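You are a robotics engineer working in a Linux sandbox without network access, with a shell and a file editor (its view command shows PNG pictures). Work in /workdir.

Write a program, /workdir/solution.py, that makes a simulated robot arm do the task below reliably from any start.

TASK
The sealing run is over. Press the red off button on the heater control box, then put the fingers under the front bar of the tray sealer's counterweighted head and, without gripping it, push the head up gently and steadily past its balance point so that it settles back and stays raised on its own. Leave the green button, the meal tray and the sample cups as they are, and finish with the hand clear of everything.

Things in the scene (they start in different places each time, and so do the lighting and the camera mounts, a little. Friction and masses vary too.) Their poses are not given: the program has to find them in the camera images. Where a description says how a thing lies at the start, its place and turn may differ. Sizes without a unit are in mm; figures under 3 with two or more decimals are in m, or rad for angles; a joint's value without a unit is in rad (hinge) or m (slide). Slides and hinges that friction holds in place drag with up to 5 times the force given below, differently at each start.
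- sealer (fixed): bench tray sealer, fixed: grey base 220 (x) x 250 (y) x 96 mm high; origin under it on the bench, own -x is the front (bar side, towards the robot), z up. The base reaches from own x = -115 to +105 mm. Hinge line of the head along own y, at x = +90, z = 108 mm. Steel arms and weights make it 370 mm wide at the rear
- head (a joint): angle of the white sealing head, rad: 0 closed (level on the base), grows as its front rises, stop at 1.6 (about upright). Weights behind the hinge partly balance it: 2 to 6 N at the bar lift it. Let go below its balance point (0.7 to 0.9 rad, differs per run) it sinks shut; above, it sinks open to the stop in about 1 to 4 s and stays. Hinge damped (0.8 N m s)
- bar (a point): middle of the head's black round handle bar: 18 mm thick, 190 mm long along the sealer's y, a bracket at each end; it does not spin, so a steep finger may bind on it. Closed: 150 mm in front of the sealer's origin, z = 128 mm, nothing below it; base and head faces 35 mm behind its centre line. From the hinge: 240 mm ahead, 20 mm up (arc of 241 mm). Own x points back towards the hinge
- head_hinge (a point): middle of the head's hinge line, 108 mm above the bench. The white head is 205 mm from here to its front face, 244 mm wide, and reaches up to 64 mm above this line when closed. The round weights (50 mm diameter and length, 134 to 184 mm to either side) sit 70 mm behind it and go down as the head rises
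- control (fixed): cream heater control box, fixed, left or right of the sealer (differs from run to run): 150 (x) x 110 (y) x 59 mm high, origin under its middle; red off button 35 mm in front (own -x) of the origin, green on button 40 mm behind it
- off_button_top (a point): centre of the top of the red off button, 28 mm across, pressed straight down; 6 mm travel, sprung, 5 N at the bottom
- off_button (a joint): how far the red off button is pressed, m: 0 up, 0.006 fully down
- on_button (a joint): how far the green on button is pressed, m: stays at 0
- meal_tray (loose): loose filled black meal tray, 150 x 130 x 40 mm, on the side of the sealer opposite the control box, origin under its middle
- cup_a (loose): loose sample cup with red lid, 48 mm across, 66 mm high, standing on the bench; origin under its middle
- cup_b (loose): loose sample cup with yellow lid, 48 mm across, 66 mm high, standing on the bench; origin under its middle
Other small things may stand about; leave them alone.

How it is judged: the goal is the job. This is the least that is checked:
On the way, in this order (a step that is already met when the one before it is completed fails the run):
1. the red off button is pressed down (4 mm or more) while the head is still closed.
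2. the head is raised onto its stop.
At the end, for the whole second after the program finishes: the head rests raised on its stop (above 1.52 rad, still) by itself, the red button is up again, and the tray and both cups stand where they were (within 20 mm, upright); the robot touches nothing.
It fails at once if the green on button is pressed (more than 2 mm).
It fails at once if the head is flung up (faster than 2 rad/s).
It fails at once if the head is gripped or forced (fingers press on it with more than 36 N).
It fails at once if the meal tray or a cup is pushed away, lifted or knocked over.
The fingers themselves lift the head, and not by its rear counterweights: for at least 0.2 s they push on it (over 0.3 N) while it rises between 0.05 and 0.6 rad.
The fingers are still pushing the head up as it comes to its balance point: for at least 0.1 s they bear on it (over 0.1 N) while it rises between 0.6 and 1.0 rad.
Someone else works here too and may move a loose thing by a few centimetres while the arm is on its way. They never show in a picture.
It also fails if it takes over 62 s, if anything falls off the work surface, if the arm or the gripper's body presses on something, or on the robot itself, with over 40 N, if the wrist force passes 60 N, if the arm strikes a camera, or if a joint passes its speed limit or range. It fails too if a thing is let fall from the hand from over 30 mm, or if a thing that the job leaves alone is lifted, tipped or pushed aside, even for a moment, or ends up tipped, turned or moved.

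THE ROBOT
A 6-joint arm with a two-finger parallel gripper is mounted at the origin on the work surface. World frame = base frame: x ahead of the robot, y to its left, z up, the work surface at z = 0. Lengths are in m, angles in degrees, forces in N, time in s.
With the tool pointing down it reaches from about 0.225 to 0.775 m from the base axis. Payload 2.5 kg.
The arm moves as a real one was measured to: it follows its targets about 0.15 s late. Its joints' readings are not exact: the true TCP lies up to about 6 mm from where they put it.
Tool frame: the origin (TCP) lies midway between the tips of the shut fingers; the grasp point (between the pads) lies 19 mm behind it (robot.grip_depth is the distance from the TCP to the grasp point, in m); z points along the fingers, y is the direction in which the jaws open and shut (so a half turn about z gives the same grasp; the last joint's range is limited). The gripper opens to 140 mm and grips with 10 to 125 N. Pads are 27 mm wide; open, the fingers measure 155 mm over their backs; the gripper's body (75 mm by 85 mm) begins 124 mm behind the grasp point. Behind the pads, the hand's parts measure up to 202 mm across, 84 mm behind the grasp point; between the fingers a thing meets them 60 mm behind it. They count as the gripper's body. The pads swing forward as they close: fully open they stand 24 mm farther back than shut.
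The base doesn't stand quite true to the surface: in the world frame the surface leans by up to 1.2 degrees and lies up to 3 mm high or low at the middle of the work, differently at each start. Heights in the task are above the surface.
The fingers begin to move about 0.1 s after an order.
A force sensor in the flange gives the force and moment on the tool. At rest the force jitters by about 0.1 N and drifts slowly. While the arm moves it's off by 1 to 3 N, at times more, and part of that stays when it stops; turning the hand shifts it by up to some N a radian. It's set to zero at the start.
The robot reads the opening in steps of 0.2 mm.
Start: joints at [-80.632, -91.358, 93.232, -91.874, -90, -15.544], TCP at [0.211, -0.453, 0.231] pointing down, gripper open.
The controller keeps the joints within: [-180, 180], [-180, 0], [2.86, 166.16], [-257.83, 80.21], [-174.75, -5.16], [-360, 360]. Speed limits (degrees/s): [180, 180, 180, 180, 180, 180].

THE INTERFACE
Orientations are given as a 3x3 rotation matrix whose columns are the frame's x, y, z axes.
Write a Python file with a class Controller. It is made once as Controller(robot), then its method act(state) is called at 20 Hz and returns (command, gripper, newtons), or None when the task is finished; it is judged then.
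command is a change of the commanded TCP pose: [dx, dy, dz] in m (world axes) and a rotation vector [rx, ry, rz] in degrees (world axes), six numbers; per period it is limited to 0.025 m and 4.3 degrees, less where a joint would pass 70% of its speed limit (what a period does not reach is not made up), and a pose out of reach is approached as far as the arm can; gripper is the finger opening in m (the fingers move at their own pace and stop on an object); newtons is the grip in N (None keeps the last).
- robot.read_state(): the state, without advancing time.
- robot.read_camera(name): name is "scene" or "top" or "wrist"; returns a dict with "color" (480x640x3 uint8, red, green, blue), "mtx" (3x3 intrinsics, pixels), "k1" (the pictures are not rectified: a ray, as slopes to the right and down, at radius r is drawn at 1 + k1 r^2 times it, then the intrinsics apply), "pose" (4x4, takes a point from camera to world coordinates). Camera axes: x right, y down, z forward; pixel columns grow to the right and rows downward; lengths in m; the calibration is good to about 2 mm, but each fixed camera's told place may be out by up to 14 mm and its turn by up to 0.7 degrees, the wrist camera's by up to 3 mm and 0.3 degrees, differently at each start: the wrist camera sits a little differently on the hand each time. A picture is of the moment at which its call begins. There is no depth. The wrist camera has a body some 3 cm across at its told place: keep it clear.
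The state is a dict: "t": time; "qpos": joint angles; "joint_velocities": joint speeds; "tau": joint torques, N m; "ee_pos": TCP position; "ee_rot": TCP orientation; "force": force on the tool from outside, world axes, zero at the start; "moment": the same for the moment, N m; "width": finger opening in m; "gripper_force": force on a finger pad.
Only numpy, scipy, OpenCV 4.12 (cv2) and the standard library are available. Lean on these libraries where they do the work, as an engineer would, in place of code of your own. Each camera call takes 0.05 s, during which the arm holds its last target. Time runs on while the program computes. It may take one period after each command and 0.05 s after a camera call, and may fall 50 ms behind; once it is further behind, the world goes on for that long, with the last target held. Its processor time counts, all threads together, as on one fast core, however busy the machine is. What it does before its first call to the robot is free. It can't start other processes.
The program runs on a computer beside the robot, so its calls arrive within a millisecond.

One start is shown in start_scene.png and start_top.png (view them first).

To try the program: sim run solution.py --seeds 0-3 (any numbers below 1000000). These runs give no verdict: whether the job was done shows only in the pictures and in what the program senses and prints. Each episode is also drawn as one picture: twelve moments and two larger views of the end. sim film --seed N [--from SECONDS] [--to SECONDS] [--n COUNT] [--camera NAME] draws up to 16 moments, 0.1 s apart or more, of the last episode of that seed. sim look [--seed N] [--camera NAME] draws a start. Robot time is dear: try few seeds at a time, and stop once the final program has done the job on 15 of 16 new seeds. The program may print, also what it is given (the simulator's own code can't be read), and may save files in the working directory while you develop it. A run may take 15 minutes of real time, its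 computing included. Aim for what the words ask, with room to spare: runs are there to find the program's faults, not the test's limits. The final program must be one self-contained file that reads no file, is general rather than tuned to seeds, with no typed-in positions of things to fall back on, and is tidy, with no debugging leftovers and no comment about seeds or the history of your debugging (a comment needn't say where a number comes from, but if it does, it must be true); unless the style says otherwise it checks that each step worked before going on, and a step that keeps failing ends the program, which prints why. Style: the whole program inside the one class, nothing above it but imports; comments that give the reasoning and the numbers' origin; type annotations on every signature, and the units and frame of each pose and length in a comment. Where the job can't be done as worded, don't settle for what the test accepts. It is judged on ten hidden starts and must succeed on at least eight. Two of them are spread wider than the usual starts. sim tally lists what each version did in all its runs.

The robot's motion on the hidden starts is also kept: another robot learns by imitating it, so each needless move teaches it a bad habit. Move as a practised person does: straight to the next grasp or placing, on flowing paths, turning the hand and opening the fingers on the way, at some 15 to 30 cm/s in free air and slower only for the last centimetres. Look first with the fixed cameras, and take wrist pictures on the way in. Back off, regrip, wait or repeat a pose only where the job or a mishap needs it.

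View /workdir/start_scene.png

View /workdir/start_top.png

```bash
cd /workdir; ls -la; sim --help; sim run --help; sim look --help; sim film --help; nproc; python3 -c "import cv2,scipy,sys;print(cv2.__version__,scipy.__version__,sys.version)"
```

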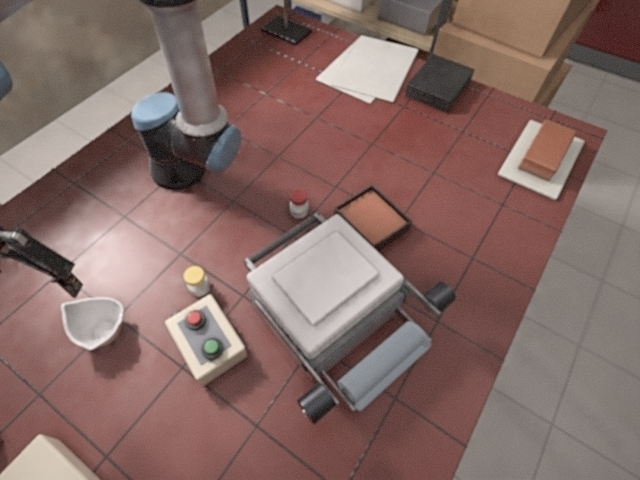

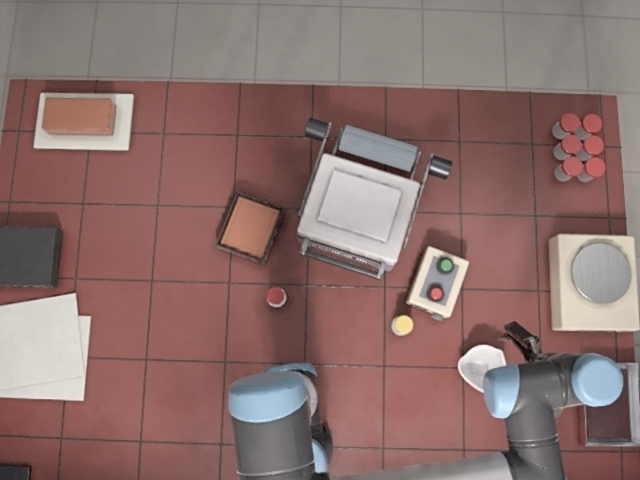

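```text
total 832
drwxr-xr-x  3 agent agent   4096 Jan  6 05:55 .
drwxr-xr-x 23 root  root    4096 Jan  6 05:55 ..
drwxr-xr-x  2 agent agent   4096 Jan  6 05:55 pics
-rw-r--r--  1 agent agent 453688 Jan  1  1970 start_scene.png
-rw-r--r--  1 agent agent 383936 Jan  1  1970 start_top.png
usage: sim [-h] {run,look,film,tally} ...

positional arguments:
  {run,look,film,tally}

options:
  -h, --help            show this help message and exit
usage: sim run [-h] [--seeds SEEDS] [--film] program

positional arguments:
  program

options:
  -h, --help     show this help message and exit
  --seeds SEEDS
  --film
usage: sim look [-h] [--seed SEED] [--camera CAMERA]

options:
  -h, --help       show this help message and exit
  --seed SEED
  --camera CAMERA
usage: sim film [-h] [--seed SEED] [--from START] [--to STOP] [--n N]
                [--camera CAMERA]

options:
  -h, --help       show this help message and exit
  --seed SEED
  --from START
  --to STOP
  --n N
  --camera CAMERA
4
4.12.0 1.16.1 3.13.15 (main, Aug  5 2026, 12:25:43) [GCC 15.3.0]
```

```bash
cd /workdir; for s in 1 2 3 4 5 6; do sim look --seed $s; done; sim look --seed 1 --camera wrist; ls pics; sim tally
```

```text
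picture: /workdir/pics/look_1.png
picture: /workdir/pics/look_2.png
picture: /workdir/pics/look_3.png
picture: /workdir/pics/look_4.png
picture: /workdir/pics/look_5.png
picture: /workdir/pics/look_6.png
picture: /workdir/pics/look_7.png
look_1.png
look_2.png
look_3.png
look_4.png
look_5.png
look_6.png
look_7.png
no runs yet
```

```bash
cd /workdir; mkdir -p data; cat > grab.py <<'E'
import numpy as np, pickle, os
class Controller:
    def __init__(s, robot):
        s.r=robot
    def act(s, st):
        d={n:s.r.read_camera(n) for n in ("scene","top","wrist")}
        d['state']=st
        k=len(os.listdir('/workdir/data'))
        pickle.dump(d,open(f'/workdir/data/s{k}.pkl','wb'))
        if k==0:
            print(st, s.r.grip_depth, dir(s.r))
            for n in ("scene","top","wrist"): print(n,{a:b for a,b in d[n].items() if a!='color'})
        return None
E
sim run grab.py --seeds 0-0; ls data pics
```

View /workdir/pics/look_1.png

View /workdir/pics/look_7.png

```text
seed 0: ran (1.45 s)
  peaks (forces smoothed over 0.04 s; joint_speed as a share of its limit): {'wrist_N': 0.02, 'joint_speed': 0.0}
  printed:
    {'t': 0.0, 'qpos': array([-80.63235051, -91.35812043,  93.23169242, -91.87378245,
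           -90.00021046, -15.54480335]), 'joint_velocities': array([ 0.06775999, -0.06781176, -0.21536272, -0.03711513, -0.17523127,
           -0.00264425]), 'tau': array([-1.97811741e-01, -2.18993738e+01, -2.37480004e+01, -2.67502717e+00,
            5.71693377e-03,  3.16326071e-03]), 'ee_pos': array([ 0.21062056, -0.45348366,  0.23119886]), 'ee_rot': array([[ 4.21232943e-01, -9.06952484e-01, -3.02633652e-06],
           [-9.06952484e-01, -4.21232943e-01, -4.22210359e-06],
           [ 2.55445470e-06,  4.52323254e-06, -1.00000000e+00]]), 'force': array([0., 0., 0.]), 'moment': array([-4.51649696e-05, -6.35485552e-04,  3.84411819e-04]), 'gripper_force': 0.0, 'width': 0.139957} 0.0188 ['MotionError', '__class__', '__delattr__', '__dict__', '__dir__', '__doc__', '__eq__', '__format__', '__ge__', '__getattribute__', '__getstate__', '__gt__', '__hash__', '__init__', '__init_subclass__', '__le__', '__lt__', '__module__', '__ne__', '__new__', '__reduce__', '__reduce_ex__', '__repr__', '__setattr__', '__sizeof__', '__str__', '__subclasshook__', '__weakref__', 'grip_depth', 'read_camera', 'read_state']
    scene {'mtx': array([[423.9267875 ,   0.        , 310.47350754],
           [  0.        , 423.9267875 , 234.97584778],
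           [  0.        ,   0.        ,   1.        ]]), 'k1': 0.02856546038441677, 'pose': array([[ 0.85886999,  0.4388706 , -0.26407372,  0.73784827],
           [ 0.51217394, -0.73136715,  0.45031096, -0.46093933],
           [ 0.0044934 , -0.52201024, -0.85292738,  0.92879342],
           [ 0.        ,  0.        ,  0.        ,  1.        ]])}
    top {'mtx': array([[582.42795421,   0.        , 322.36739275],
           [  0.        , 582.42795421, 243.18526809],
           [  0.        ,   0.        ,   1.        ]]), 'k1': -0.05602694136400872, 'pose': array([[-0.01298347, -0.98226009,  0.18707366,  0.23789096],
           [-0.9998583 ,  0.01475823,  0.00809728, -0.05122847],
           [-0.01071451, -0.18694202, -0.98231252,  1.48496871],
           [ 0.        ,  0.        ,  0.        ,  1.        ]])}
    wrist {'mtx': array([[348.21788352,   0.        , 318.14305501],
           [  0.        , 348.21788352, 241.41817763],
           [  0.        ,   0.        ,   1.        ]]), 'k1': 0.0035470991231929725, 'pose': array([[-9.06631995e-01, -4.12070304e-01, -9.06448605e-02,
             2.24312128e-01],
           [-4.21922294e-01,  8.85429636e-01,  1.94925466e-01,
            -5.24925152e-01],
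           [-6.33499664e-05,  2.14970751e-01, -9.76620485e-01,
             4.56045986e-01],
           [ 0.00000000e+00,  0.00000000e+00,  0.00000000e+00,
             1.00000000e+00]])}
1 run
data:
s0.pkl

pics:
look_1.png
look_2.png
look_3.png
look_4.png
look_5.png
look_6.png
look_7.png
```

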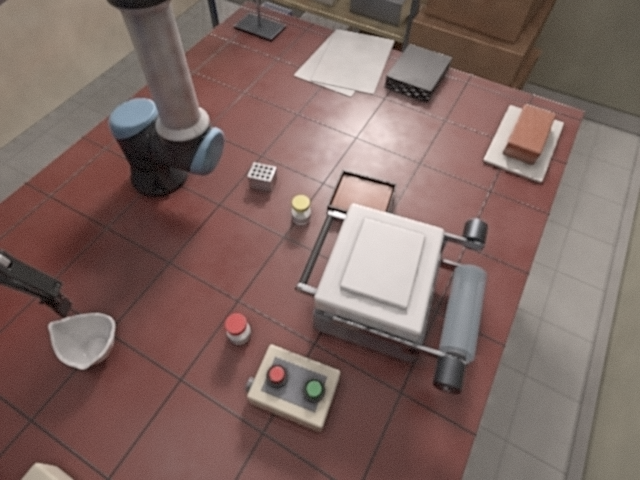

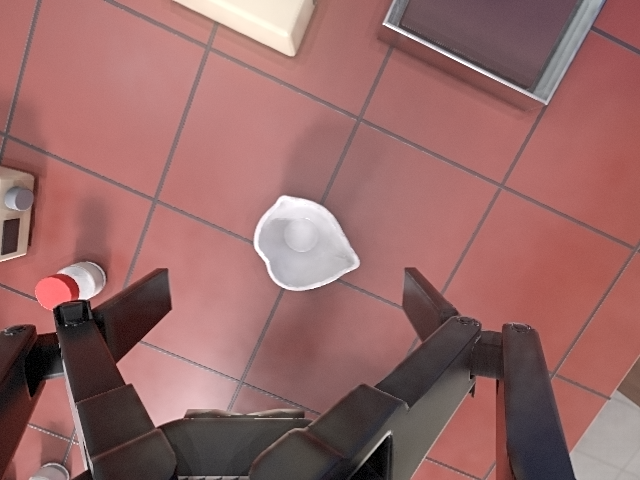

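```bash
cd /workdir; for s in 1 2 3 4 5 6 7 8 9 10 11; do sim run grab.py --seeds $s-$s | head -1; done; cat > mont.py <<'E'
import pickle,cv2,numpy as np
for n in ('top','scene'):
    ims=[pickle.load(open(f'data/s{k}.pkl','rb'))[n]['color'][:,:,::-1] for k in range(12)]
    cv2.imwrite(f'pics/m_{n}.png',np.vstack([np.hstack(ims[i*3:i*3+3]) for i in range(4)]))
for k in range(12):
    d=pickle.load(open(f'data/s{k}.pkl','rb'))
    T=np.eye(4);T[:3,:3]=d['state']['ee_rot'];T[:3,3]=d['state']['ee_pos']
    print(d['top']['pose'][:3,3].round(3),d['scene']['pose'][:3,3].round(3),(np.linalg.inv(T)@d['wrist']['pose'])[:3].round(3).tolist(), d['wrist']['mtx'][0,0])
E
python3 mont.py
```

View /workdir/pics/m_top.png

View /workdir/pics/m_scene.png

```text
seed 1: ran (1.45 s)
seed 2: ran (1.45 s)
seed 3: ran (1.45 s)
seed 4: ran (1.45 s)
seed 5: ran (1.45 s)
seed 6: ran (1.45 s)
seed 7: ran (1.45 s)
seed 8: ran (1.45 s)
seed 9: ran (1.45 s)
seed 10: ran (1.45 s)
seed 11: ran (1.45 s)
[ 0.238 -0.051  1.485] [ 0.738 -0.461  0.929] [[0.001, -0.977, -0.215, 0.071], [1.0, 0.001, 0.0, 0.018], [0.0, -0.215, 0.977, -0.225]] 348.2178835246068
[ 0.235 -0.019  1.501] [ 0.758 -0.469  0.881] [[0.001, -0.977, -0.215, 0.071], [1.0, 0.001, 0.0, 0.018], [0.0, -0.215, 0.977, -0.225]] 348.2178835246068
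[ 0.223 -0.029  1.51 ] [ 0.751 -0.451  0.903] [[0.001, -0.977, -0.215, 0.071], [1.0, 0.001, 0.0, 0.018], [0.0, -0.215, 0.977, -0.225]] 348.2178835246068
[ 0.211 -0.033  1.503] [ 0.738 -0.457  0.911] [[0.001, -0.977, -0.215, 0.071], [1.0, 0.001, 0.0, 0.018], [0.0, -0.215, 0.977, -0.225]] 348.2178835246068
[ 0.23  -0.03   1.503] [ 0.764 -0.426  0.918] [[0.001, -0.977, -0.215, 0.071], [1.0, 0.001, 0.0, 0.018], [0.0, -0.215, 0.977, -0.225]] 348.2178835246068
[ 0.225 -0.037  1.486] [ 0.748 -0.473  0.905] [[0.001, -0.977, -0.215, 0.071], [1.0, 0.001, 0.0, 0.018], [0.0, -0.215, 0.977, -0.225]] 348.2178835246068
[ 0.269 -0.041  1.501] [ 0.754 -0.453  0.92 ] [[0.001, -0.977, -0.215, 0.071], [1.0, 0.001, 0.0, 0.018], [0.0, -0.215, 0.977, -0.225]] 348.2178835246068
[ 0.191 -0.059  1.482] [ 0.721 -0.476  0.883] [[0.001, -0.977, -0.215, 0.071], [1.0, 0.001, 0.0, 0.018], [0.0, -0.215, 0.977, -0.225]] 348.2178835246068
[ 0.256 -0.017  1.501] [ 0.782 -0.445  0.885] [[0.001, -0.977, -0.215, 0.071], [1.0, 0.001, 0.0, 0.018], [0.0, -0.215, 0.977, -0.225]] 348.2178835246068
[ 0.25  -0.009  1.508] [ 0.752 -0.433  0.899] [[0.001, -0.977, -0.215, 0.071], [1.0, 0.001, 0.0, 0.018], [0.0, -0.215, 0.977, -0.225]] 348.2178835246068
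[ 0.272 -0.05   1.514] [ 0.753 -0.445  0.908] [[0.001, -0.977, -0.215, 0.071], [1.0, 0.001, 0.0, 0.018], [0.0, -0.215, 0.977, -0.225]] 348.2178835246068
[ 0.205 -0.022  1.506] [ 0.724 -0.426  0.912] [[0.001, -0.977, -0.215, 0.071], [1.0, 0.001, 0.0, 0.018], [0.0, -0.215, 0.977, -0.225]] 348.2178835246068
```

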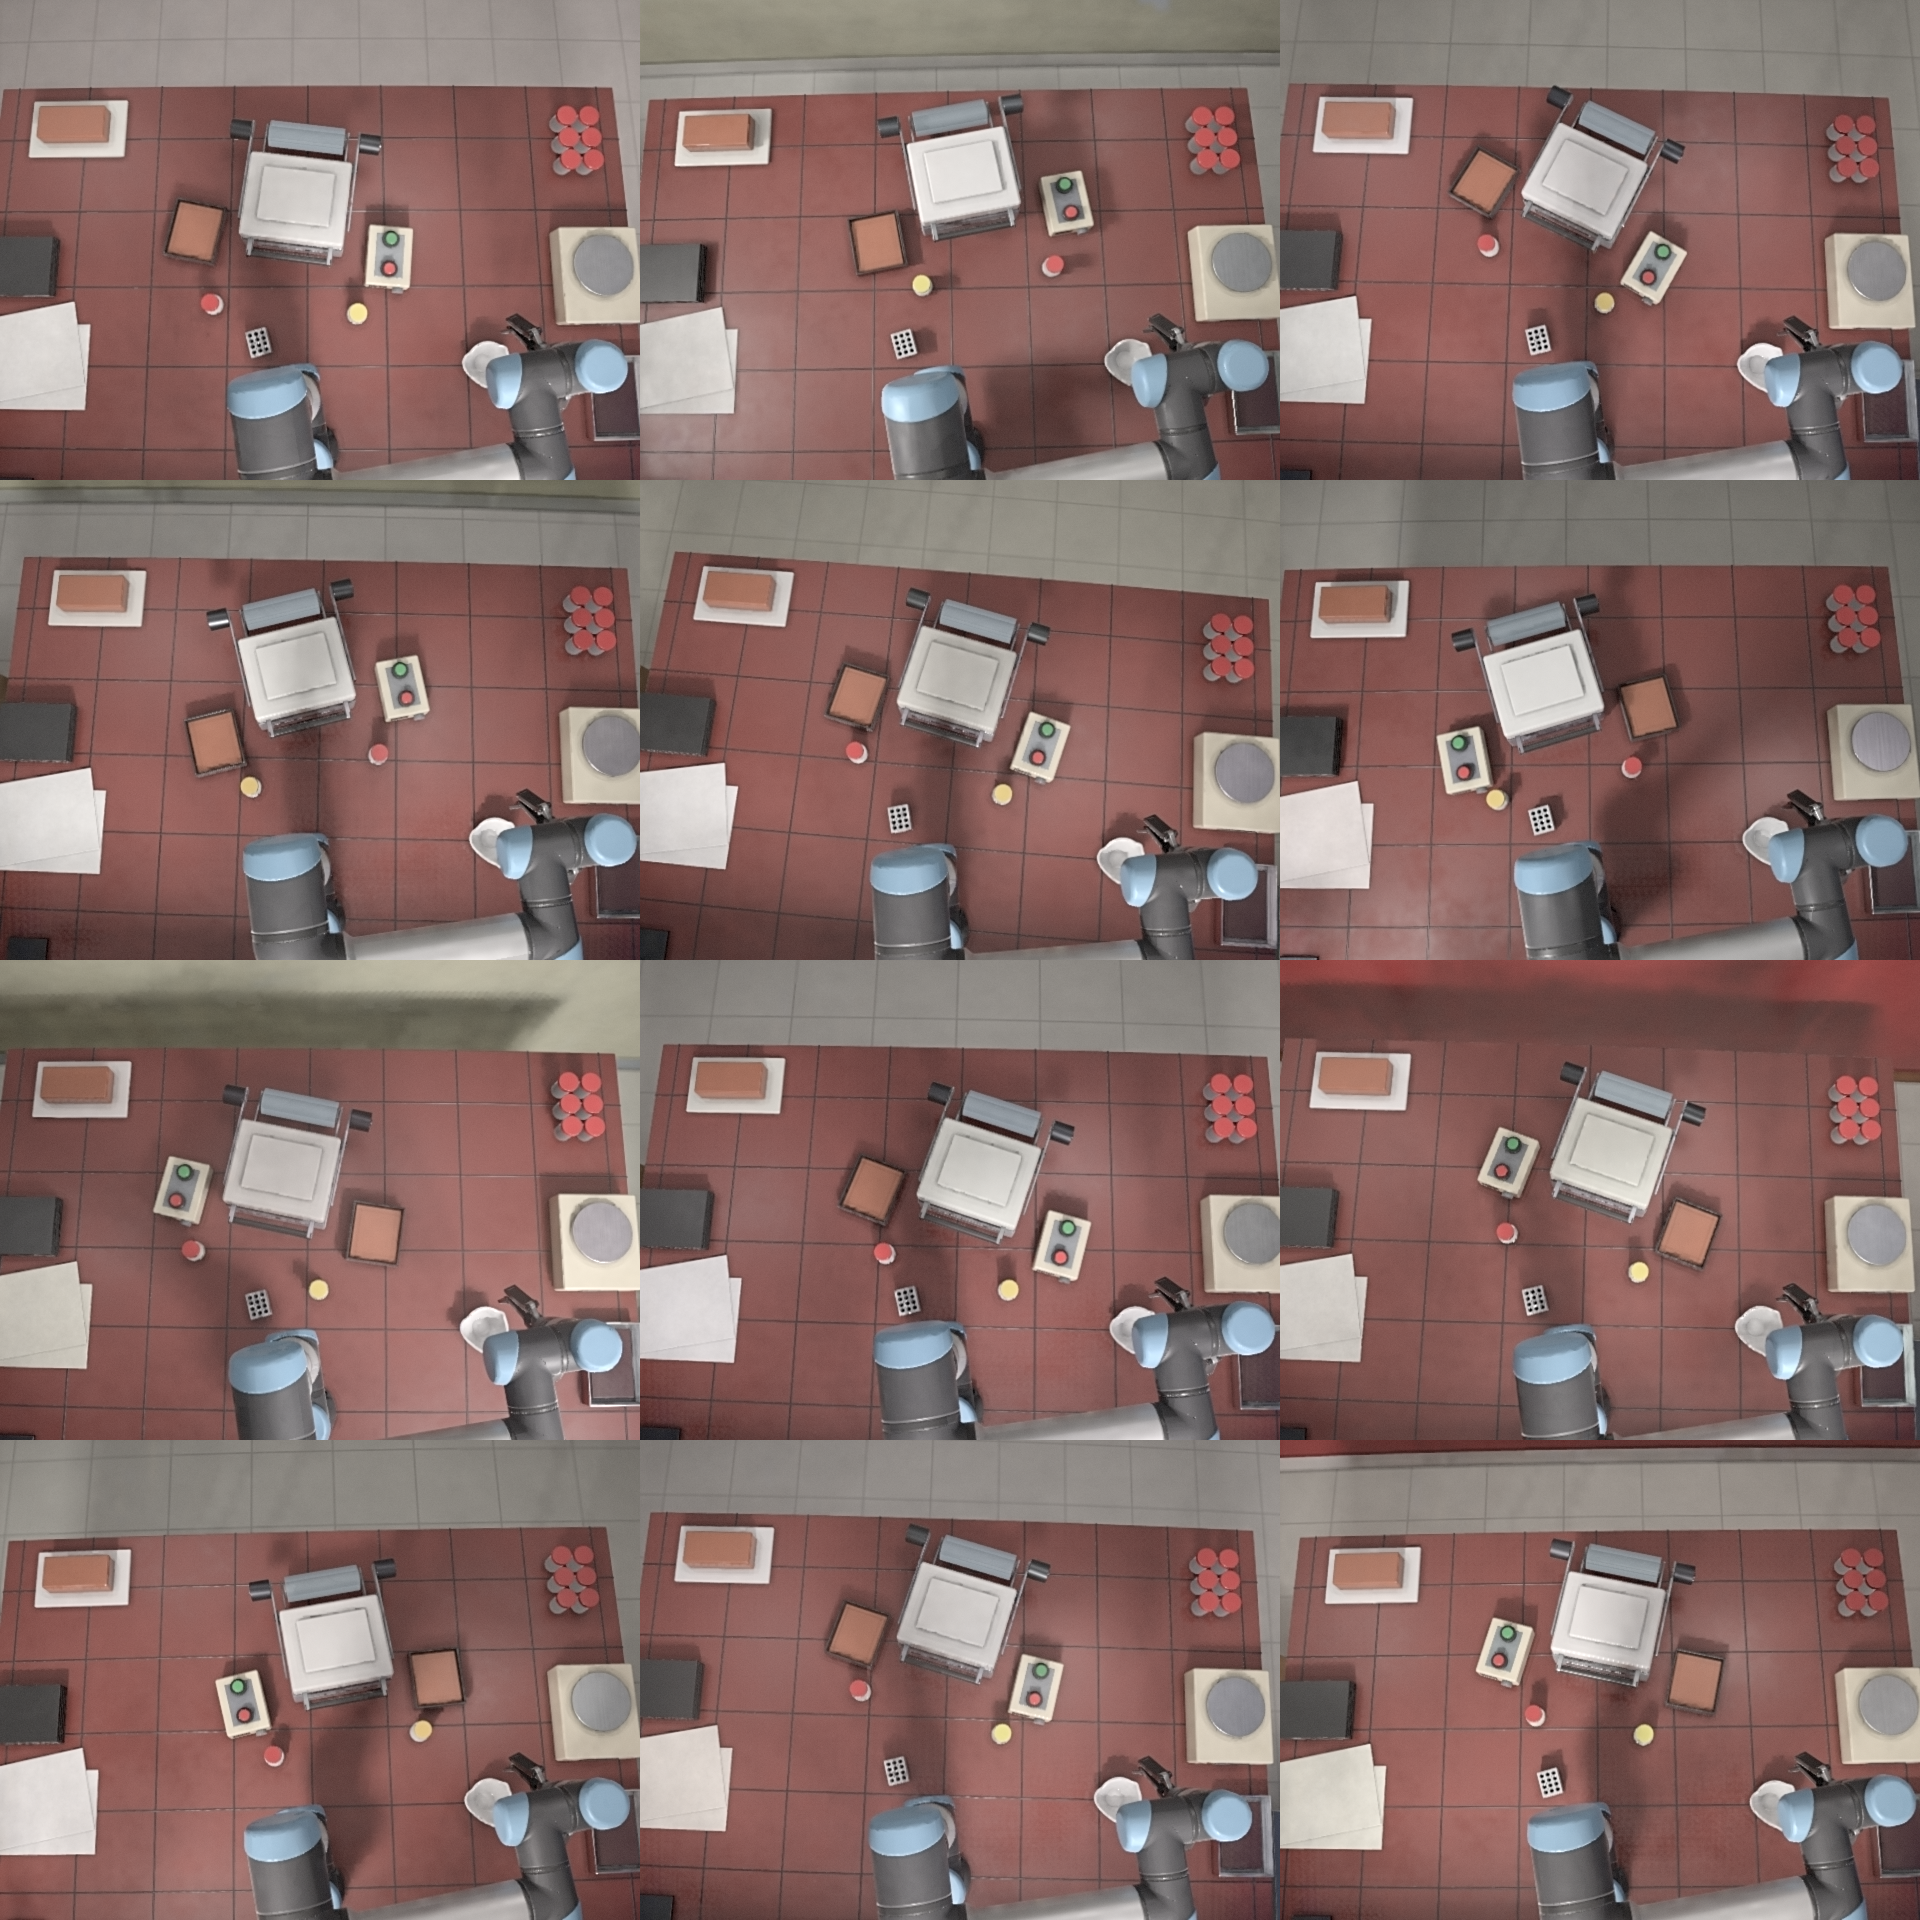

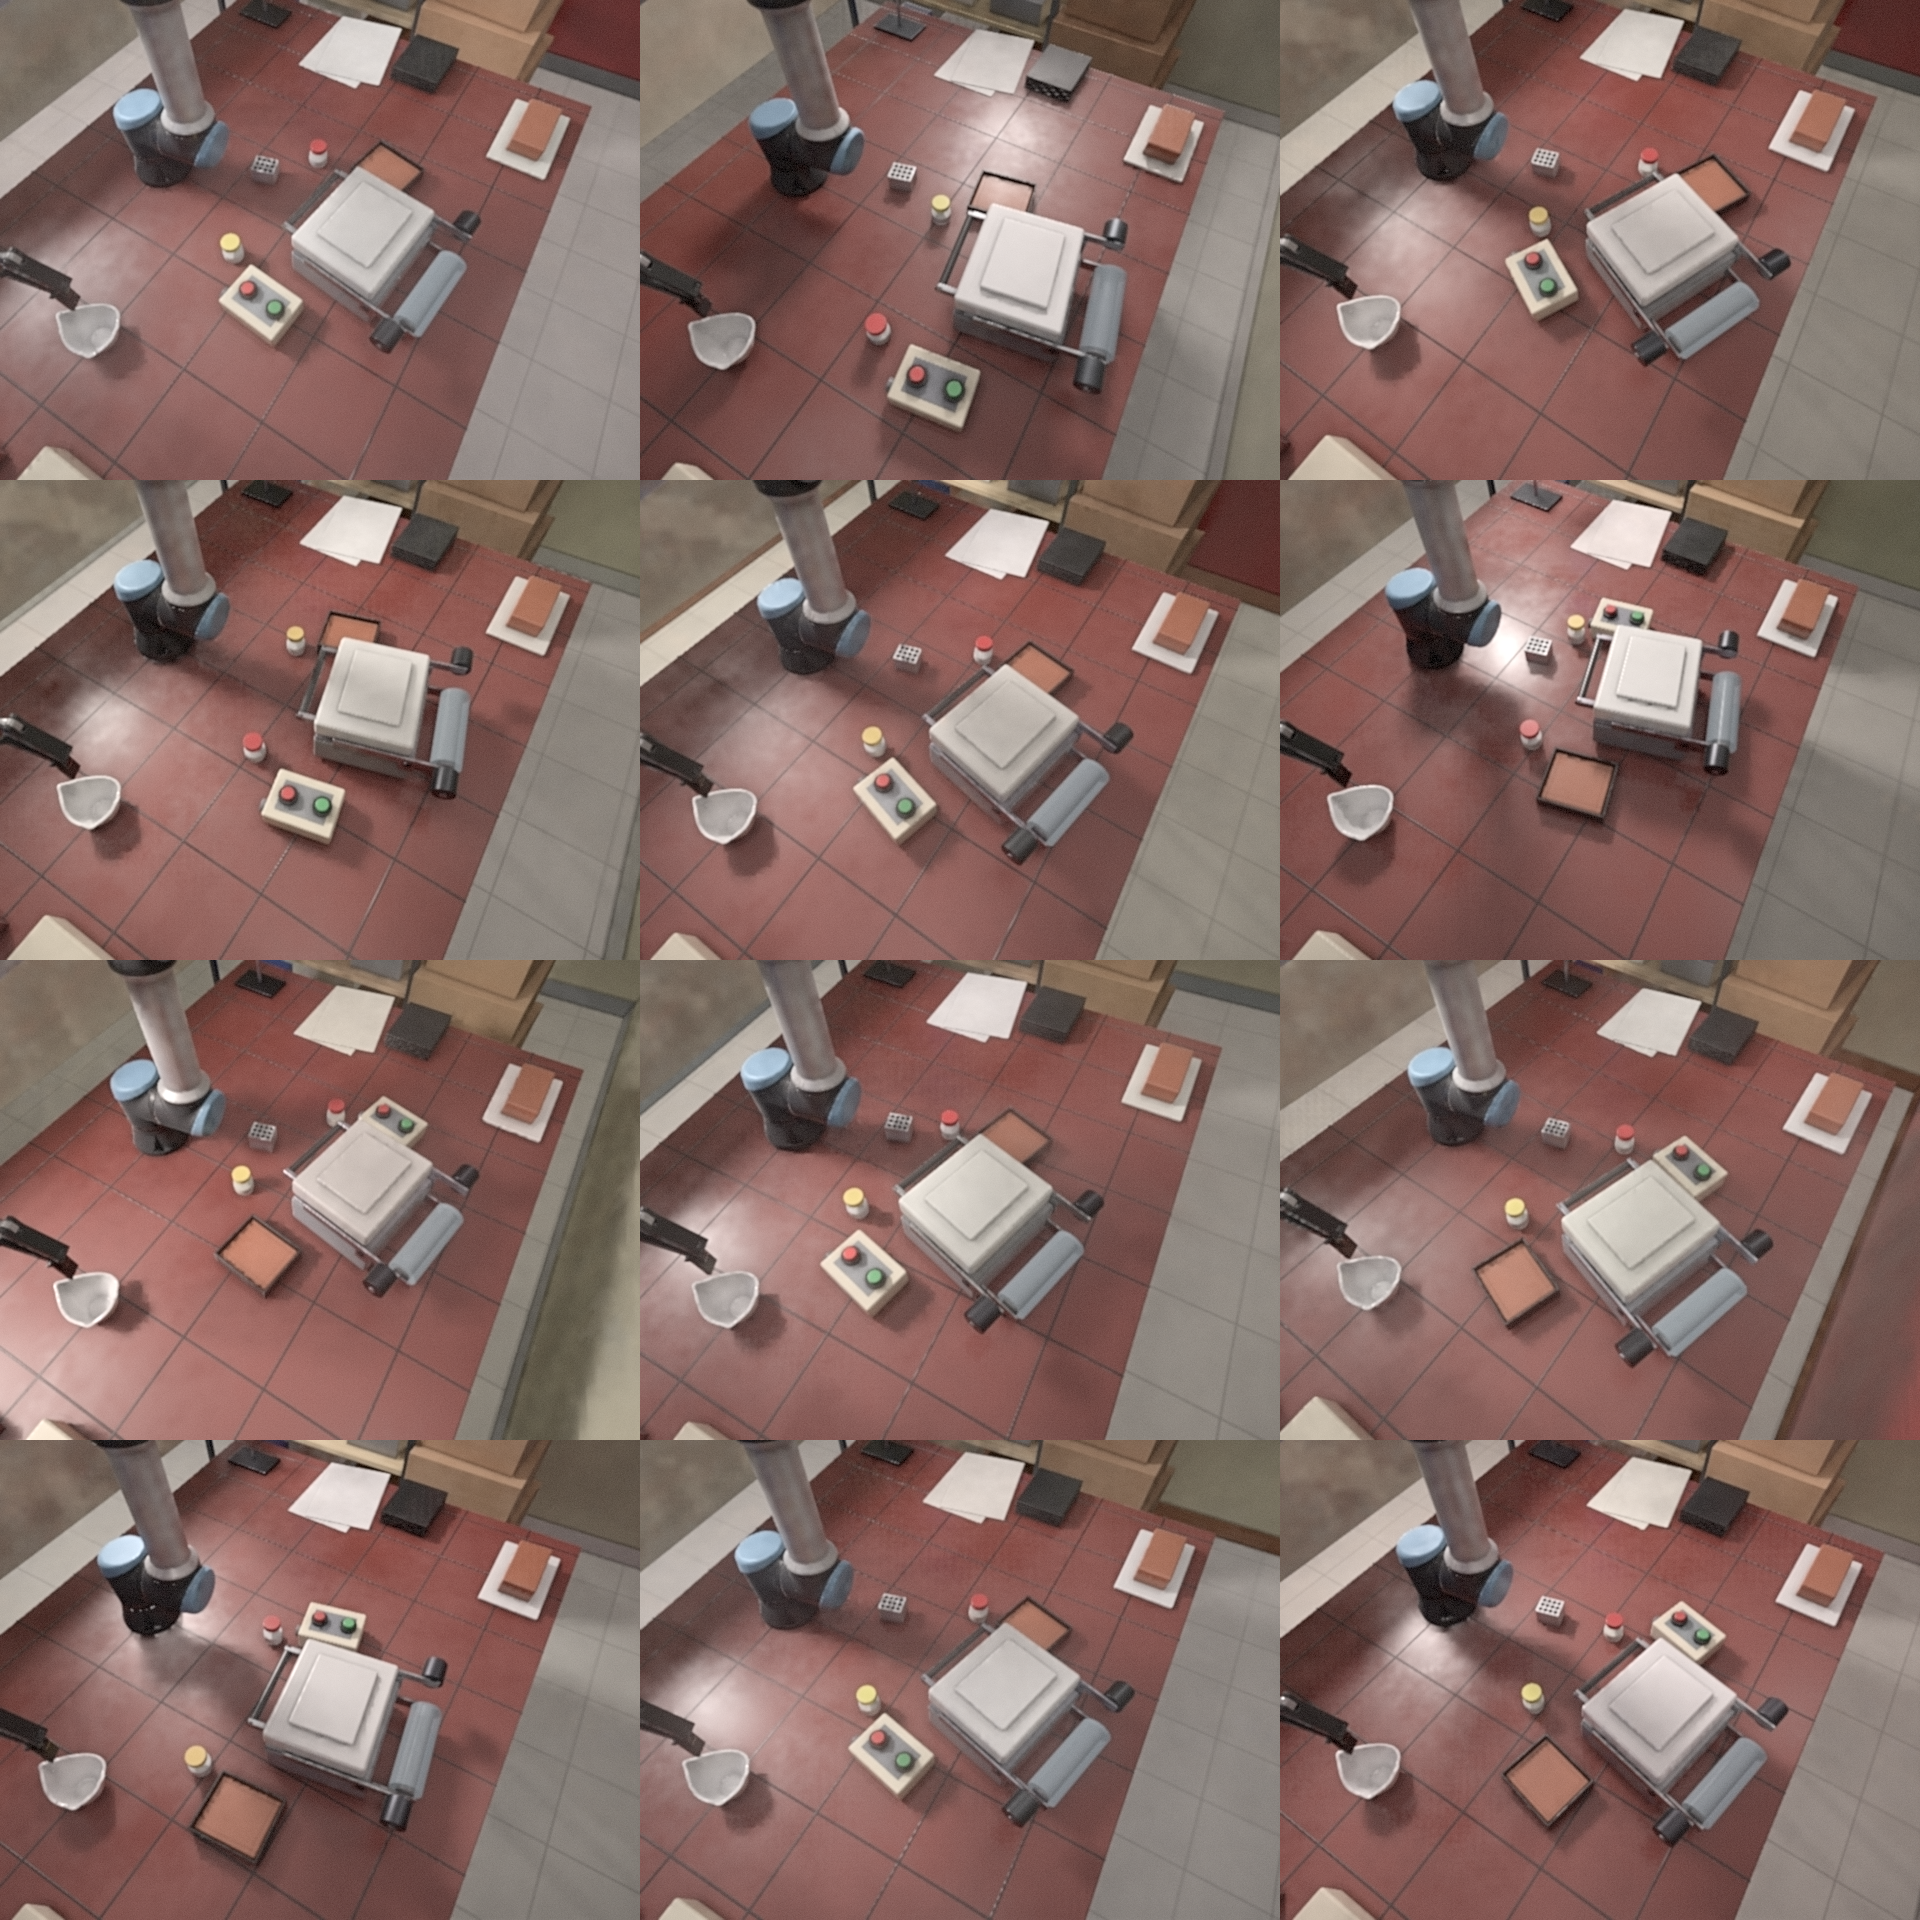

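```bash
cd /workdir; cat > kin.py <<'E'
import numpy as np
def dh(q,d,a,al):
    c,s,ca,sa=np.cos(q),np.sin(q),np.cos(al),np.sin(al)
    return np.array([[c,-s*ca,s*sa,a*c],[s,c*ca,-c*sa,a*s],[0,sa,ca,d],[0,0,0,1]])
E5=dict(d=[.1625,0,0,.1333,.0997,.0996],a=[0,-.425,-.3922,0,0,0])
C5=dict(d=[.089159,0,0,.10915,.09465,.0823],a=[0,-.425,-.39225,0,0,0])
AL=[np.pi/2,0,0,np.pi/2,-np.pi/2,0]
def fk(q,P=E5):
    T=np.diag([-1.,-1,1,1]);o=[]
    for i in range(6):
        T=T@dh(np.radians(q[i]),P['d'][i],P['a'][i],AL[i]);o.append(T)
    return o
if __name__=='__main__':
    q=[-80.63235051, -91.35812043,  93.23169242, -91.87378245,-90.00021046, -15.54480335]
    for P in(E5,C5): print(fk(q,P)[-1].round(4))
E
python3 kin.py
cat > z.py <<'E'
import pickle,cv2,numpy as np
def proj(c,P):
    T=c['pose'];q=(P-T[:3,3])@T[:3,:3];xy=q[...,:2]/q[...,2:];xy=xy*(1+c['k1']*(xy**2).sum(-1,keepdims=True))
    return xy*np.diag(c['mtx'])[:2]+c['mtx'][:2,2]
o=[]
for k in (1,2,5,6):
    c=pickle.load(open(f'data/s{k}.pkl','rb'))['top']
    x,y=np.meshgrid(np.arange(.9,.2,-.001),np.arange(.45,-.45,-.001),indexing='ij')
    uv=proj(c,np.stack([x,y,x*0+.128],-1)).astype('f4')
    im=cv2.remap(c['color'],uv,None,cv2.INTER_CUBIC)[:,:,::-1].copy()
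    for i in range(0,700,100): cv2.line(im,(0,i),(20,i),(0,255,255));cv2.putText(im,f'{.9-i/1000:.1f}',(22,i),0,.4,(0,255,255))
    o.append(im)
cv2.imwrite('pics/z.png',np.vstack([np.hstack(o[:2]),np.hstack(o[2:])]))
E
python3 z.py
```

View /workdir/pics/z.png

```text
[[-0.907  -0.4212 -0.      0.2099]
 [-0.4212  0.907  -0.     -0.4535]
 [ 0.     -0.     -1.      0.475 ]
 [ 0.      0.      0.      1.    ]]
[[-0.907  -0.4212 -0.      0.1853]
 [-0.4212  0.907  -0.     -0.4525]
 [ 0.     -0.     -1.      0.4189]
 [ 0.      0.      0.      1.    ]]
```

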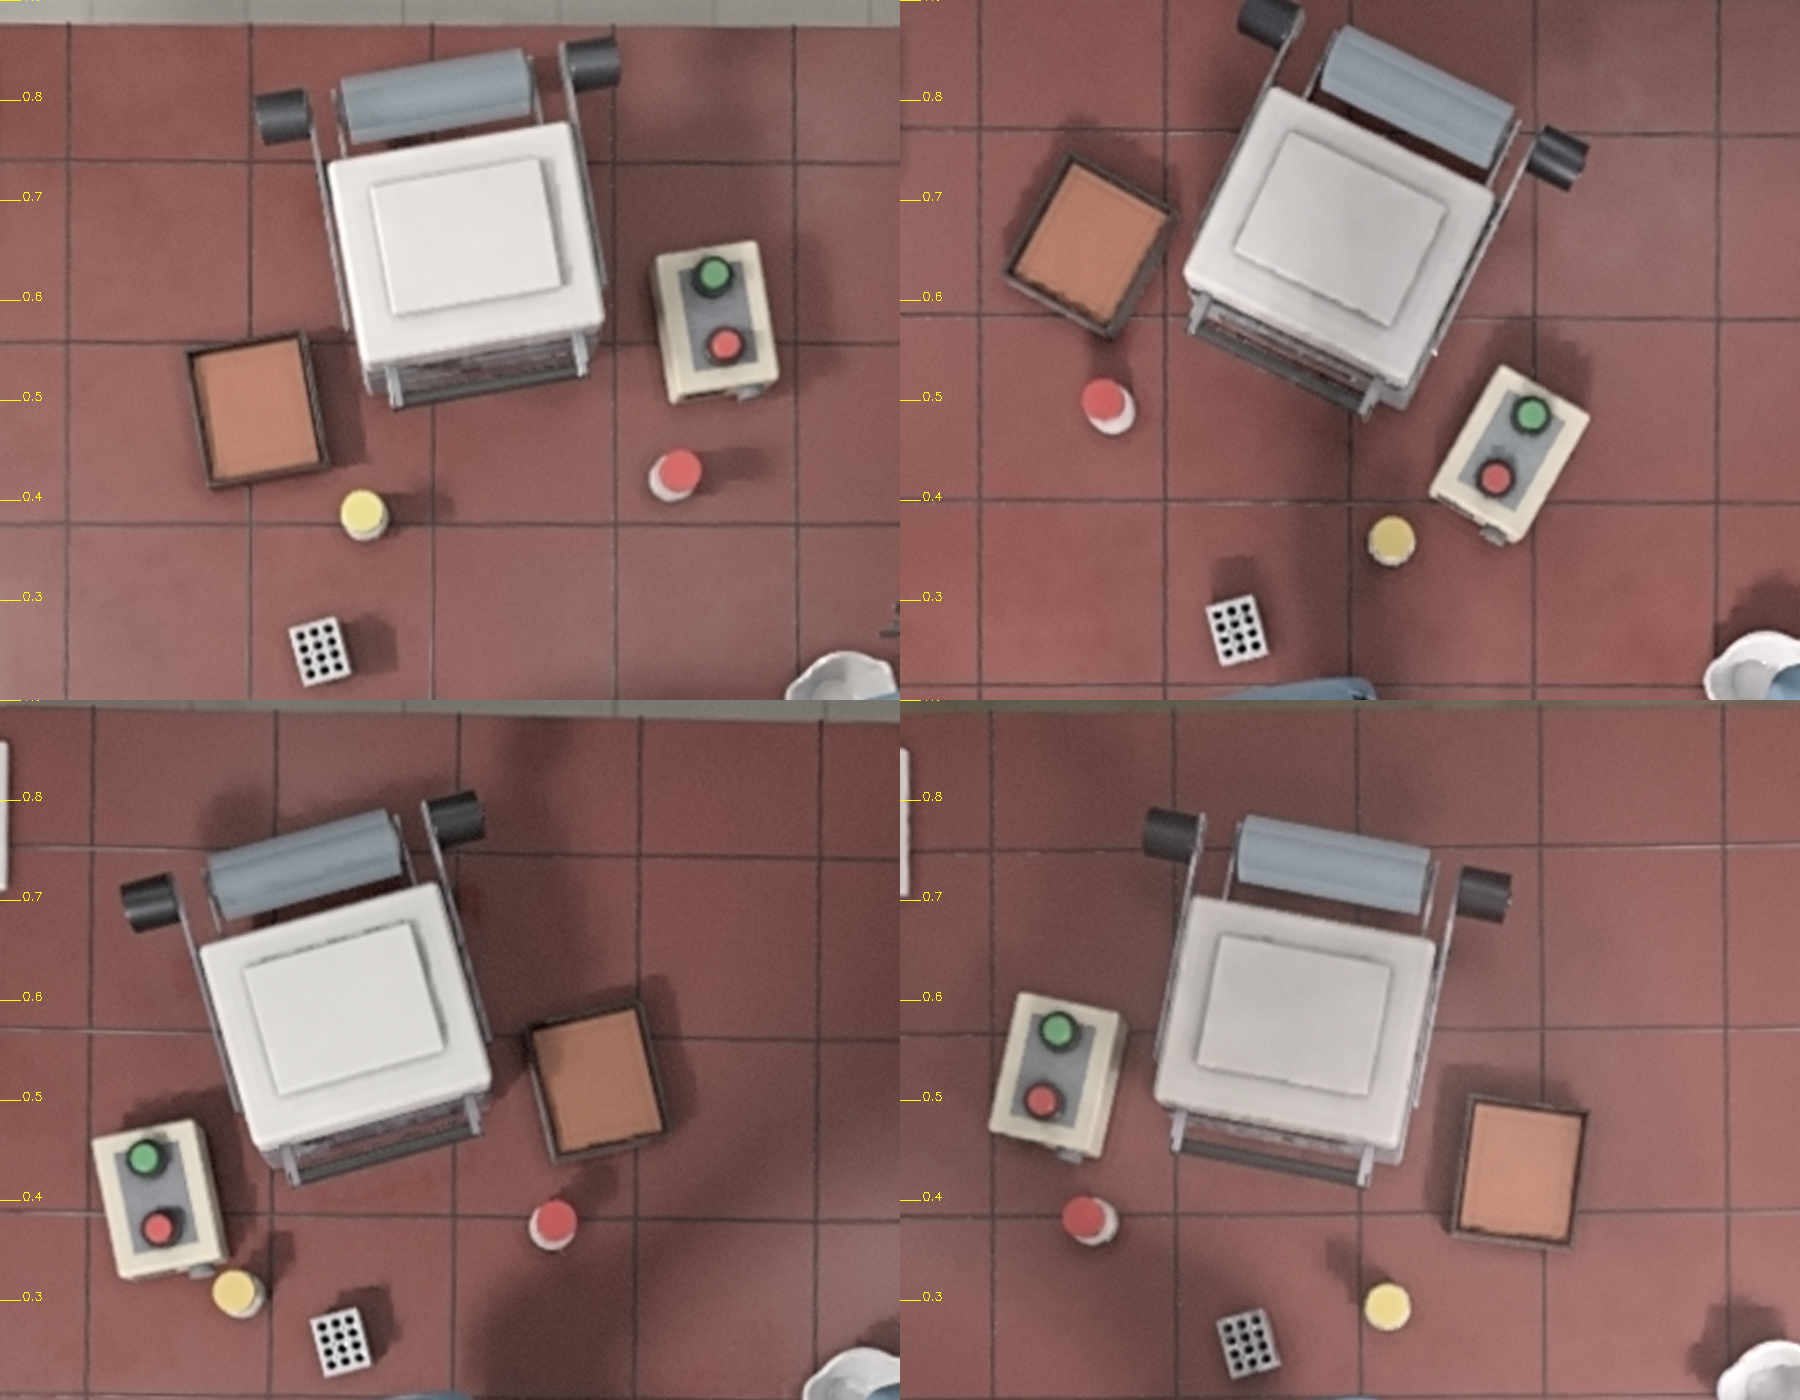

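```bash
cd /workdir; cat > ik.py <<'E'
from kin import *
from scipy.optimize import least_squares
from scipy.spatial.transform import Rotation as Ro
M=np.eye(4);M[:3,:3]=[[0,1,0],[-1,0,0],[0,0,1]];M[2,3]=.2438
def ik(p,R,q0=(-20,-100,130,-130,-90,-20)):
    def f(q):
        T=fk(q)[-1]@M
        return np.r_[T[:3,3]-p,.3*Ro.from_matrix(T[:3,:3]@R.T).as_rotvec()]
    r=least_squares(f,q0);return r.x,r.cost
def hand(yaw,al):
    al=np.radians(al);d=np.array([np.cos(al),0,-np.sin(al)]);n=np.array([np.sin(al),0,np.cos(al)])
    return Ro.from_euler('z',yaw,degrees=True).as_matrix()@np.c_[n,np.cross(d,n),d]
def sd(a,b,c,d):
    t=np.linspace(0,1,30)[:,None];return np.linalg.norm((a+(b-a)*t)[:,None]-(c+(d-c)*t)[None],axis=-1).min()
def clear(q):
    F=fk(q);z=F[0][:3,2];sh=F[0][:3,3];el=F[1][:3,3];w=F[2][:3,3];w2=F[3][:3,3];w3=F[4][:3,3]
    ua=(sh+.138*z,el+.138*z)
    return dict(w_ua=sd(*ua,w,w2)-.05-.045, w2_ua=sd(*ua,w2,w3)-.05-.045,w_sh=sd(sh-.04*z,sh+.18*z,w-.03*z,w2+.03*z)-.06-.045,g_fa=sd(el,w,w3,(F[5]@M)[:3,3])-.09)
if __name__=='__main__':
  print((fk([-80.63235051, -91.35812043,  93.23169242, -91.87378245,-90.00021046, -15.54480335])[-1]@M).round(3))
  for bx,by,yaw in [(.39,0,0),(.43,0,0),(.43,.05,20),(.43,-.05,20),(.43,.05,-25),(.43,-.05,-25),(.5,0,0),(.55,0,0)]:
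    for al in (35,45,50,55,60,65):
        R=hand(yaw,al);o=[]
        for s in(.03,-.04):
            p=np.array([bx,by,.128])-.03*R[:,0]+s*R[:,2]
            q,c=ik(p,R);o.append(f"{q.round(0)} {c>1e-8} { {k:round(float(v),3) for k,v in clear(q).items()} }")
        print(bx,by,yaw,al,o[1])
E
python3 ik.py
```

```text
[[ 0.421 -0.907 -0.     0.21 ]
 [-0.907 -0.421 -0.    -0.453]
 [ 0.     0.    -1.     0.231]
 [ 0.     0.     0.     1.   ]]
0.39 0 0 35 [ -90. -184.  149.  -56.  -42.  -90.] True {'w_ua': 0.105, 'w2_ua': 0.099, 'w_sh': 0.113, 'g_fa': 0.076}
0.39 0 0 45 [ -90. -179.  145.  -56.  -48.  -90.] True {'w_ua': 0.132, 'w2_ua': 0.132, 'w_sh': 0.145, 'g_fa': 0.076}
0.39 0 0 50 [ -90. -177.  143.  -56.  -51.  -90.] True {'w_ua': 0.143, 'w2_ua': 0.143, 'w_sh': 0.159, 'g_fa': 0.076}
0.39 0 0 55 [ -66. -165.  146.  -87.  -58.  -62.] False {'w_ua': 0.122, 'w2_ua': 0.122, 'w_sh': 0.133, 'g_fa': 0.076}
0.39 0 0 60 [ -51. -152.  145. -103.  -67.  -47.] False {'w_ua': 0.131, 'w2_ua': 0.131, 'w_sh': 0.144, 'g_fa': 0.076}
0.39 0 0 65 [ -42. -142.  141. -108.  -74.  -39.] False {'w_ua': 0.151, 'w2_ua': 0.151, 'w_sh': 0.168, 'g_fa': 0.076}
0.43 0 0 35 [ -90. -186.  152.  -55.  -38.  -90.] True {'w_ua': 0.091, 'w2_ua': 0.081, 'w_sh': 0.097, 'g_fa': 0.076}
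0.43 0 0 45 [-104. -183.  141.  -34.  -47. -110.] False {'w_ua': 0.151, 'w2_ua': 0.122, 'w_sh': 0.168, 'g_fa': 0.076}
0.43 0 0 50 [ -56. -157.  152. -110.  -58.  -49.] False {'w_ua': 0.087, 'w2_ua': 0.087, 'w_sh': 0.093, 'g_fa': 0.076}
0.43 0 0 55 [ -46. -146.  149. -119.  -66.  -40.] False {'w_ua': 0.108, 'w2_ua': 0.108, 'w_sh': 0.117, 'g_fa': 0.076}
0.43 0 0 60 [ -39. -138.  144. -121.  -72.  -35.] False {'w_ua': 0.134, 'w2_ua': 0.134, 'w_sh': 0.148, 'g_fa': 0.076}
0.43 0 0 65 [ -34. -131.  139. -119.  -76.  -31.] False {'w_ua': 0.16, 'w2_ua': 0.16, 'w_sh': 0.18, 'g_fa': 0.076}
0.43 0.05 20 35 [-110. -169.  147.  -25.  -51. -146.] False {'w_ua': 0.119, 'w2_ua': 0.067, 'w_sh': 0.13, 'g_fa': 0.076}
0.43 0.05 20 45 [ -73. -158.  149.  -79.  -45.  -94.] False {'w_ua': 0.107, 'w2_ua': 0.107, 'w_sh': 0.115, 'g_fa': 0.076}
0.43 0.05 20 50 [ -61. -150.  148.  -96.  -51.  -78.] False {'w_ua': 0.113, 'w2_ua': 0.113, 'w_sh': 0.123, 'g_fa': 0.076}
0.43 0.05 20 55 [ -51. -142.  145. -106.  -57.  -67.] False {'w_ua': 0.129, 'w2_ua': 0.129, 'w_sh': 0.141, 'g_fa': 0.076}
0.43 0.05 20 60 [ -42. -135.  142. -111.  -64.  -59.] False {'w_ua': 0.149, 'w2_ua': 0.149, 'w_sh': 0.166, 'g_fa': 0.076}
0.43 0.05 20 65 [ -35. -129.  137. -113.  -70.  -53.] False {'w_ua': 0.171, 'w2_ua': 0.171, 'w_sh': 0.194, 'g_fa': 0.076}
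0.43 -0.05 20 35 [ -95. -139.  149.  -68.  -42. -130.] False {'w_ua': 0.109, 'w2_ua': 0.109, 'w_sh': 0.118, 'g_fa': 0.076}
0.43 -0.05 20 45 [ -82. -138.  145.  -85.  -46. -107.] False {'w_ua': 0.129, 'w2_ua': 0.129, 'w_sh': 0.142, 'g_fa': 0.076}
0.43 -0.05 20 50 [ -75. -136.  143.  -93.  -50.  -96.] False {'w_ua': 0.141, 'w2_ua': 0.141, 'w_sh': 0.156, 'g_fa': 0.076}
0.43 -0.05 20 55 [ -67. -133.  140. -100.  -55.  -87.] False {'w_ua': 0.155, 'w2_ua': 0.155, 'w_sh': 0.173, 'g_fa': 0.076}
0.43 -0.05 20 60 [ -60. -129.  137. -104.  -60.  -79.] False {'w_ua': 0.17, 'w2_ua': 0.17, 'w_sh': 0.193, 'g_fa': 0.076}
0.43 -0.05 20 65 [ -53. -125.  134. -107.  -66.  -72.] False {'w_ua': 0.188, 'w2_ua': 0.188, 'w_sh': 0.216, 'g_fa': 0.076}
0.43 0.05 -25 35 [  20. -105.  160. -190. -126.   30.] False {'w_ua': 0.041, 'w2_ua': 0.041, 'w_sh': 0.043, 'g_fa': 0.057}
0.43 0.05 -25 45 [  13. -119.  153. -162. -116.   29.] False {'w_ua': 0.085, 'w2_ua': 0.085, 'w_sh': 0.09, 'g_fa': 0.066}
0.43 0.05 -25 50 [   9. -121.  149. -152. -111.   27.] False {'w_ua': 0.109, 'w2_ua': 0.109, 'w_sh': 0.118, 'g_fa': 0.069}
0.43 0.05 -25 55 [   5. -122.  144. -143. -107.   26.] False {'w_ua': 0.133, 'w2_ua': 0.133, 'w_sh': 0.146, 'g_fa': 0.072}
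0.43 0.05 -25 60 [   2. -122.  140. -136. -103.   24.] False {'w_ua': 0.156, 'w2_ua': 0.156, 'w_sh': 0.175, 'g_fa': 0.074}
0.43 0.05 -25 65 [  -1. -120.  136. -129. -100.   22.] False {'w_ua': 0.179, 'w2_ua': 0.179, 'w_sh': 0.204, 'g_fa': 0.075}
0.43 -0.05 -25 35 [ -23. -133.  169. -182.  -92.    1.] False {'w_ua': -0.021, 'w2_ua': -0.021, 'w_sh': -0.021, 'g_fa': 0.076}
0.43 -0.05 -25 45 [ -24. -138.  159. -156.  -91.    1.] False {'w_ua': 0.047, 'w2_ua': 0.047, 'w_sh': 0.049, 'g_fa': 0.076}
0.43 -0.05 -25 50 [ -24. -136.  154. -148.  -91.    1.] False {'w_ua': 0.079, 'w2_ua': 0.079, 'w_sh': 0.084, 'g_fa': 0.076}
0.43 -0.05 -25 55 [ -24. -133.  149. -140.  -91.    1.] False {'w_ua': 0.109, 'w2_ua': 0.109, 'w_sh': 0.118, 'g_fa': 0.076}
0.43 -0.05 -25 60 [ -24. -130.  144. -134.  -90.    1.] False {'w_ua': 0.138, 'w2_ua': 0.138, 'w_sh': 0.152, 'g_fa': 0.076}
0.43 -0.05 -25 65 [ -24. -126.  139. -128.  -90.    1.] False {'w_ua': 0.164, 'w2_ua': 0.164, 'w_sh': 0.185, 'g_fa': 0.076}
0.5 0 0 35 [ -52. -138.  167. -160.  -50.  -36.] False {'w_ua': -0.005, 'w2_ua': -0.005, 'w_sh': -0.006, 'g_fa': 0.076}
0.5 0 0 45 [ -40. -130.  156. -153.  -63.  -31.] False {'w_ua': 0.066, 'w2_ua': 0.066, 'w_sh': 0.069, 'g_fa': 0.076}
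0.5 0 0 50 [ -35. -127.  150. -148.  -68.  -28.] False {'w_ua': 0.1, 'w2_ua': 0.1, 'w_sh': 0.107, 'g_fa': 0.076}
0.5 0 0 55 [ -31. -123.  145. -143.  -73.  -27.] False {'w_ua': 0.131, 'w2_ua': 0.131, 'w_sh': 0.144, 'g_fa': 0.076}
0.5 0 0 60 [ -28. -119.  139. -137.  -76.  -25.] False {'w_ua': 0.161, 'w2_ua': 0.161, 'w_sh': 0.181, 'g_fa': 0.076}
0.5 0 0 65 [ -25. -116.  134. -131.  -80.  -23.] False {'w_ua': 0.189, 'w2_ua': 0.189, 'w_sh': 0.218, 'g_fa': 0.076}
0.55 0 0 35 [ -38. -106.  161. -194.  -60.  -24.] False {'w_ua': 0.032, 'w2_ua': 0.032, 'w_sh': 0.033, 'g_fa': 0.075}
0.55 0 0 45 [ -31. -113.  151. -169.  -69.  -23.] False {'w_ua': 0.097, 'w2_ua': 0.097, 'w_sh': 0.104, 'g_fa': 0.076}
0.55 0 0 50 [ -28. -113.  145. -159.  -72.  -22.] False {'w_ua': 0.128, 'w2_ua': 0.128, 'w_sh': 0.141, 'g_fa': 0.076}
0.55 0 0 55 [ -26. -111.  140. -151.  -76.  -22.] False {'w_ua': 0.159, 'w2_ua': 0.159, 'w_sh': 0.178, 'g_fa': 0.076}
0.55 0 0 60 [ -24. -109.  134. -143.  -78.  -21.] False {'w_ua': 0.187, 'w2_ua': 0.187, 'w_sh': 0.215, 'g_fa': 0.076}
0.55 0 0 65 [ -22. -106.  128. -135.  -81.  -20.] False {'w_ua': 0.212, 'w2_ua': 0.212, 'w_sh': 0.252, 'g_fa': 0.076}
```

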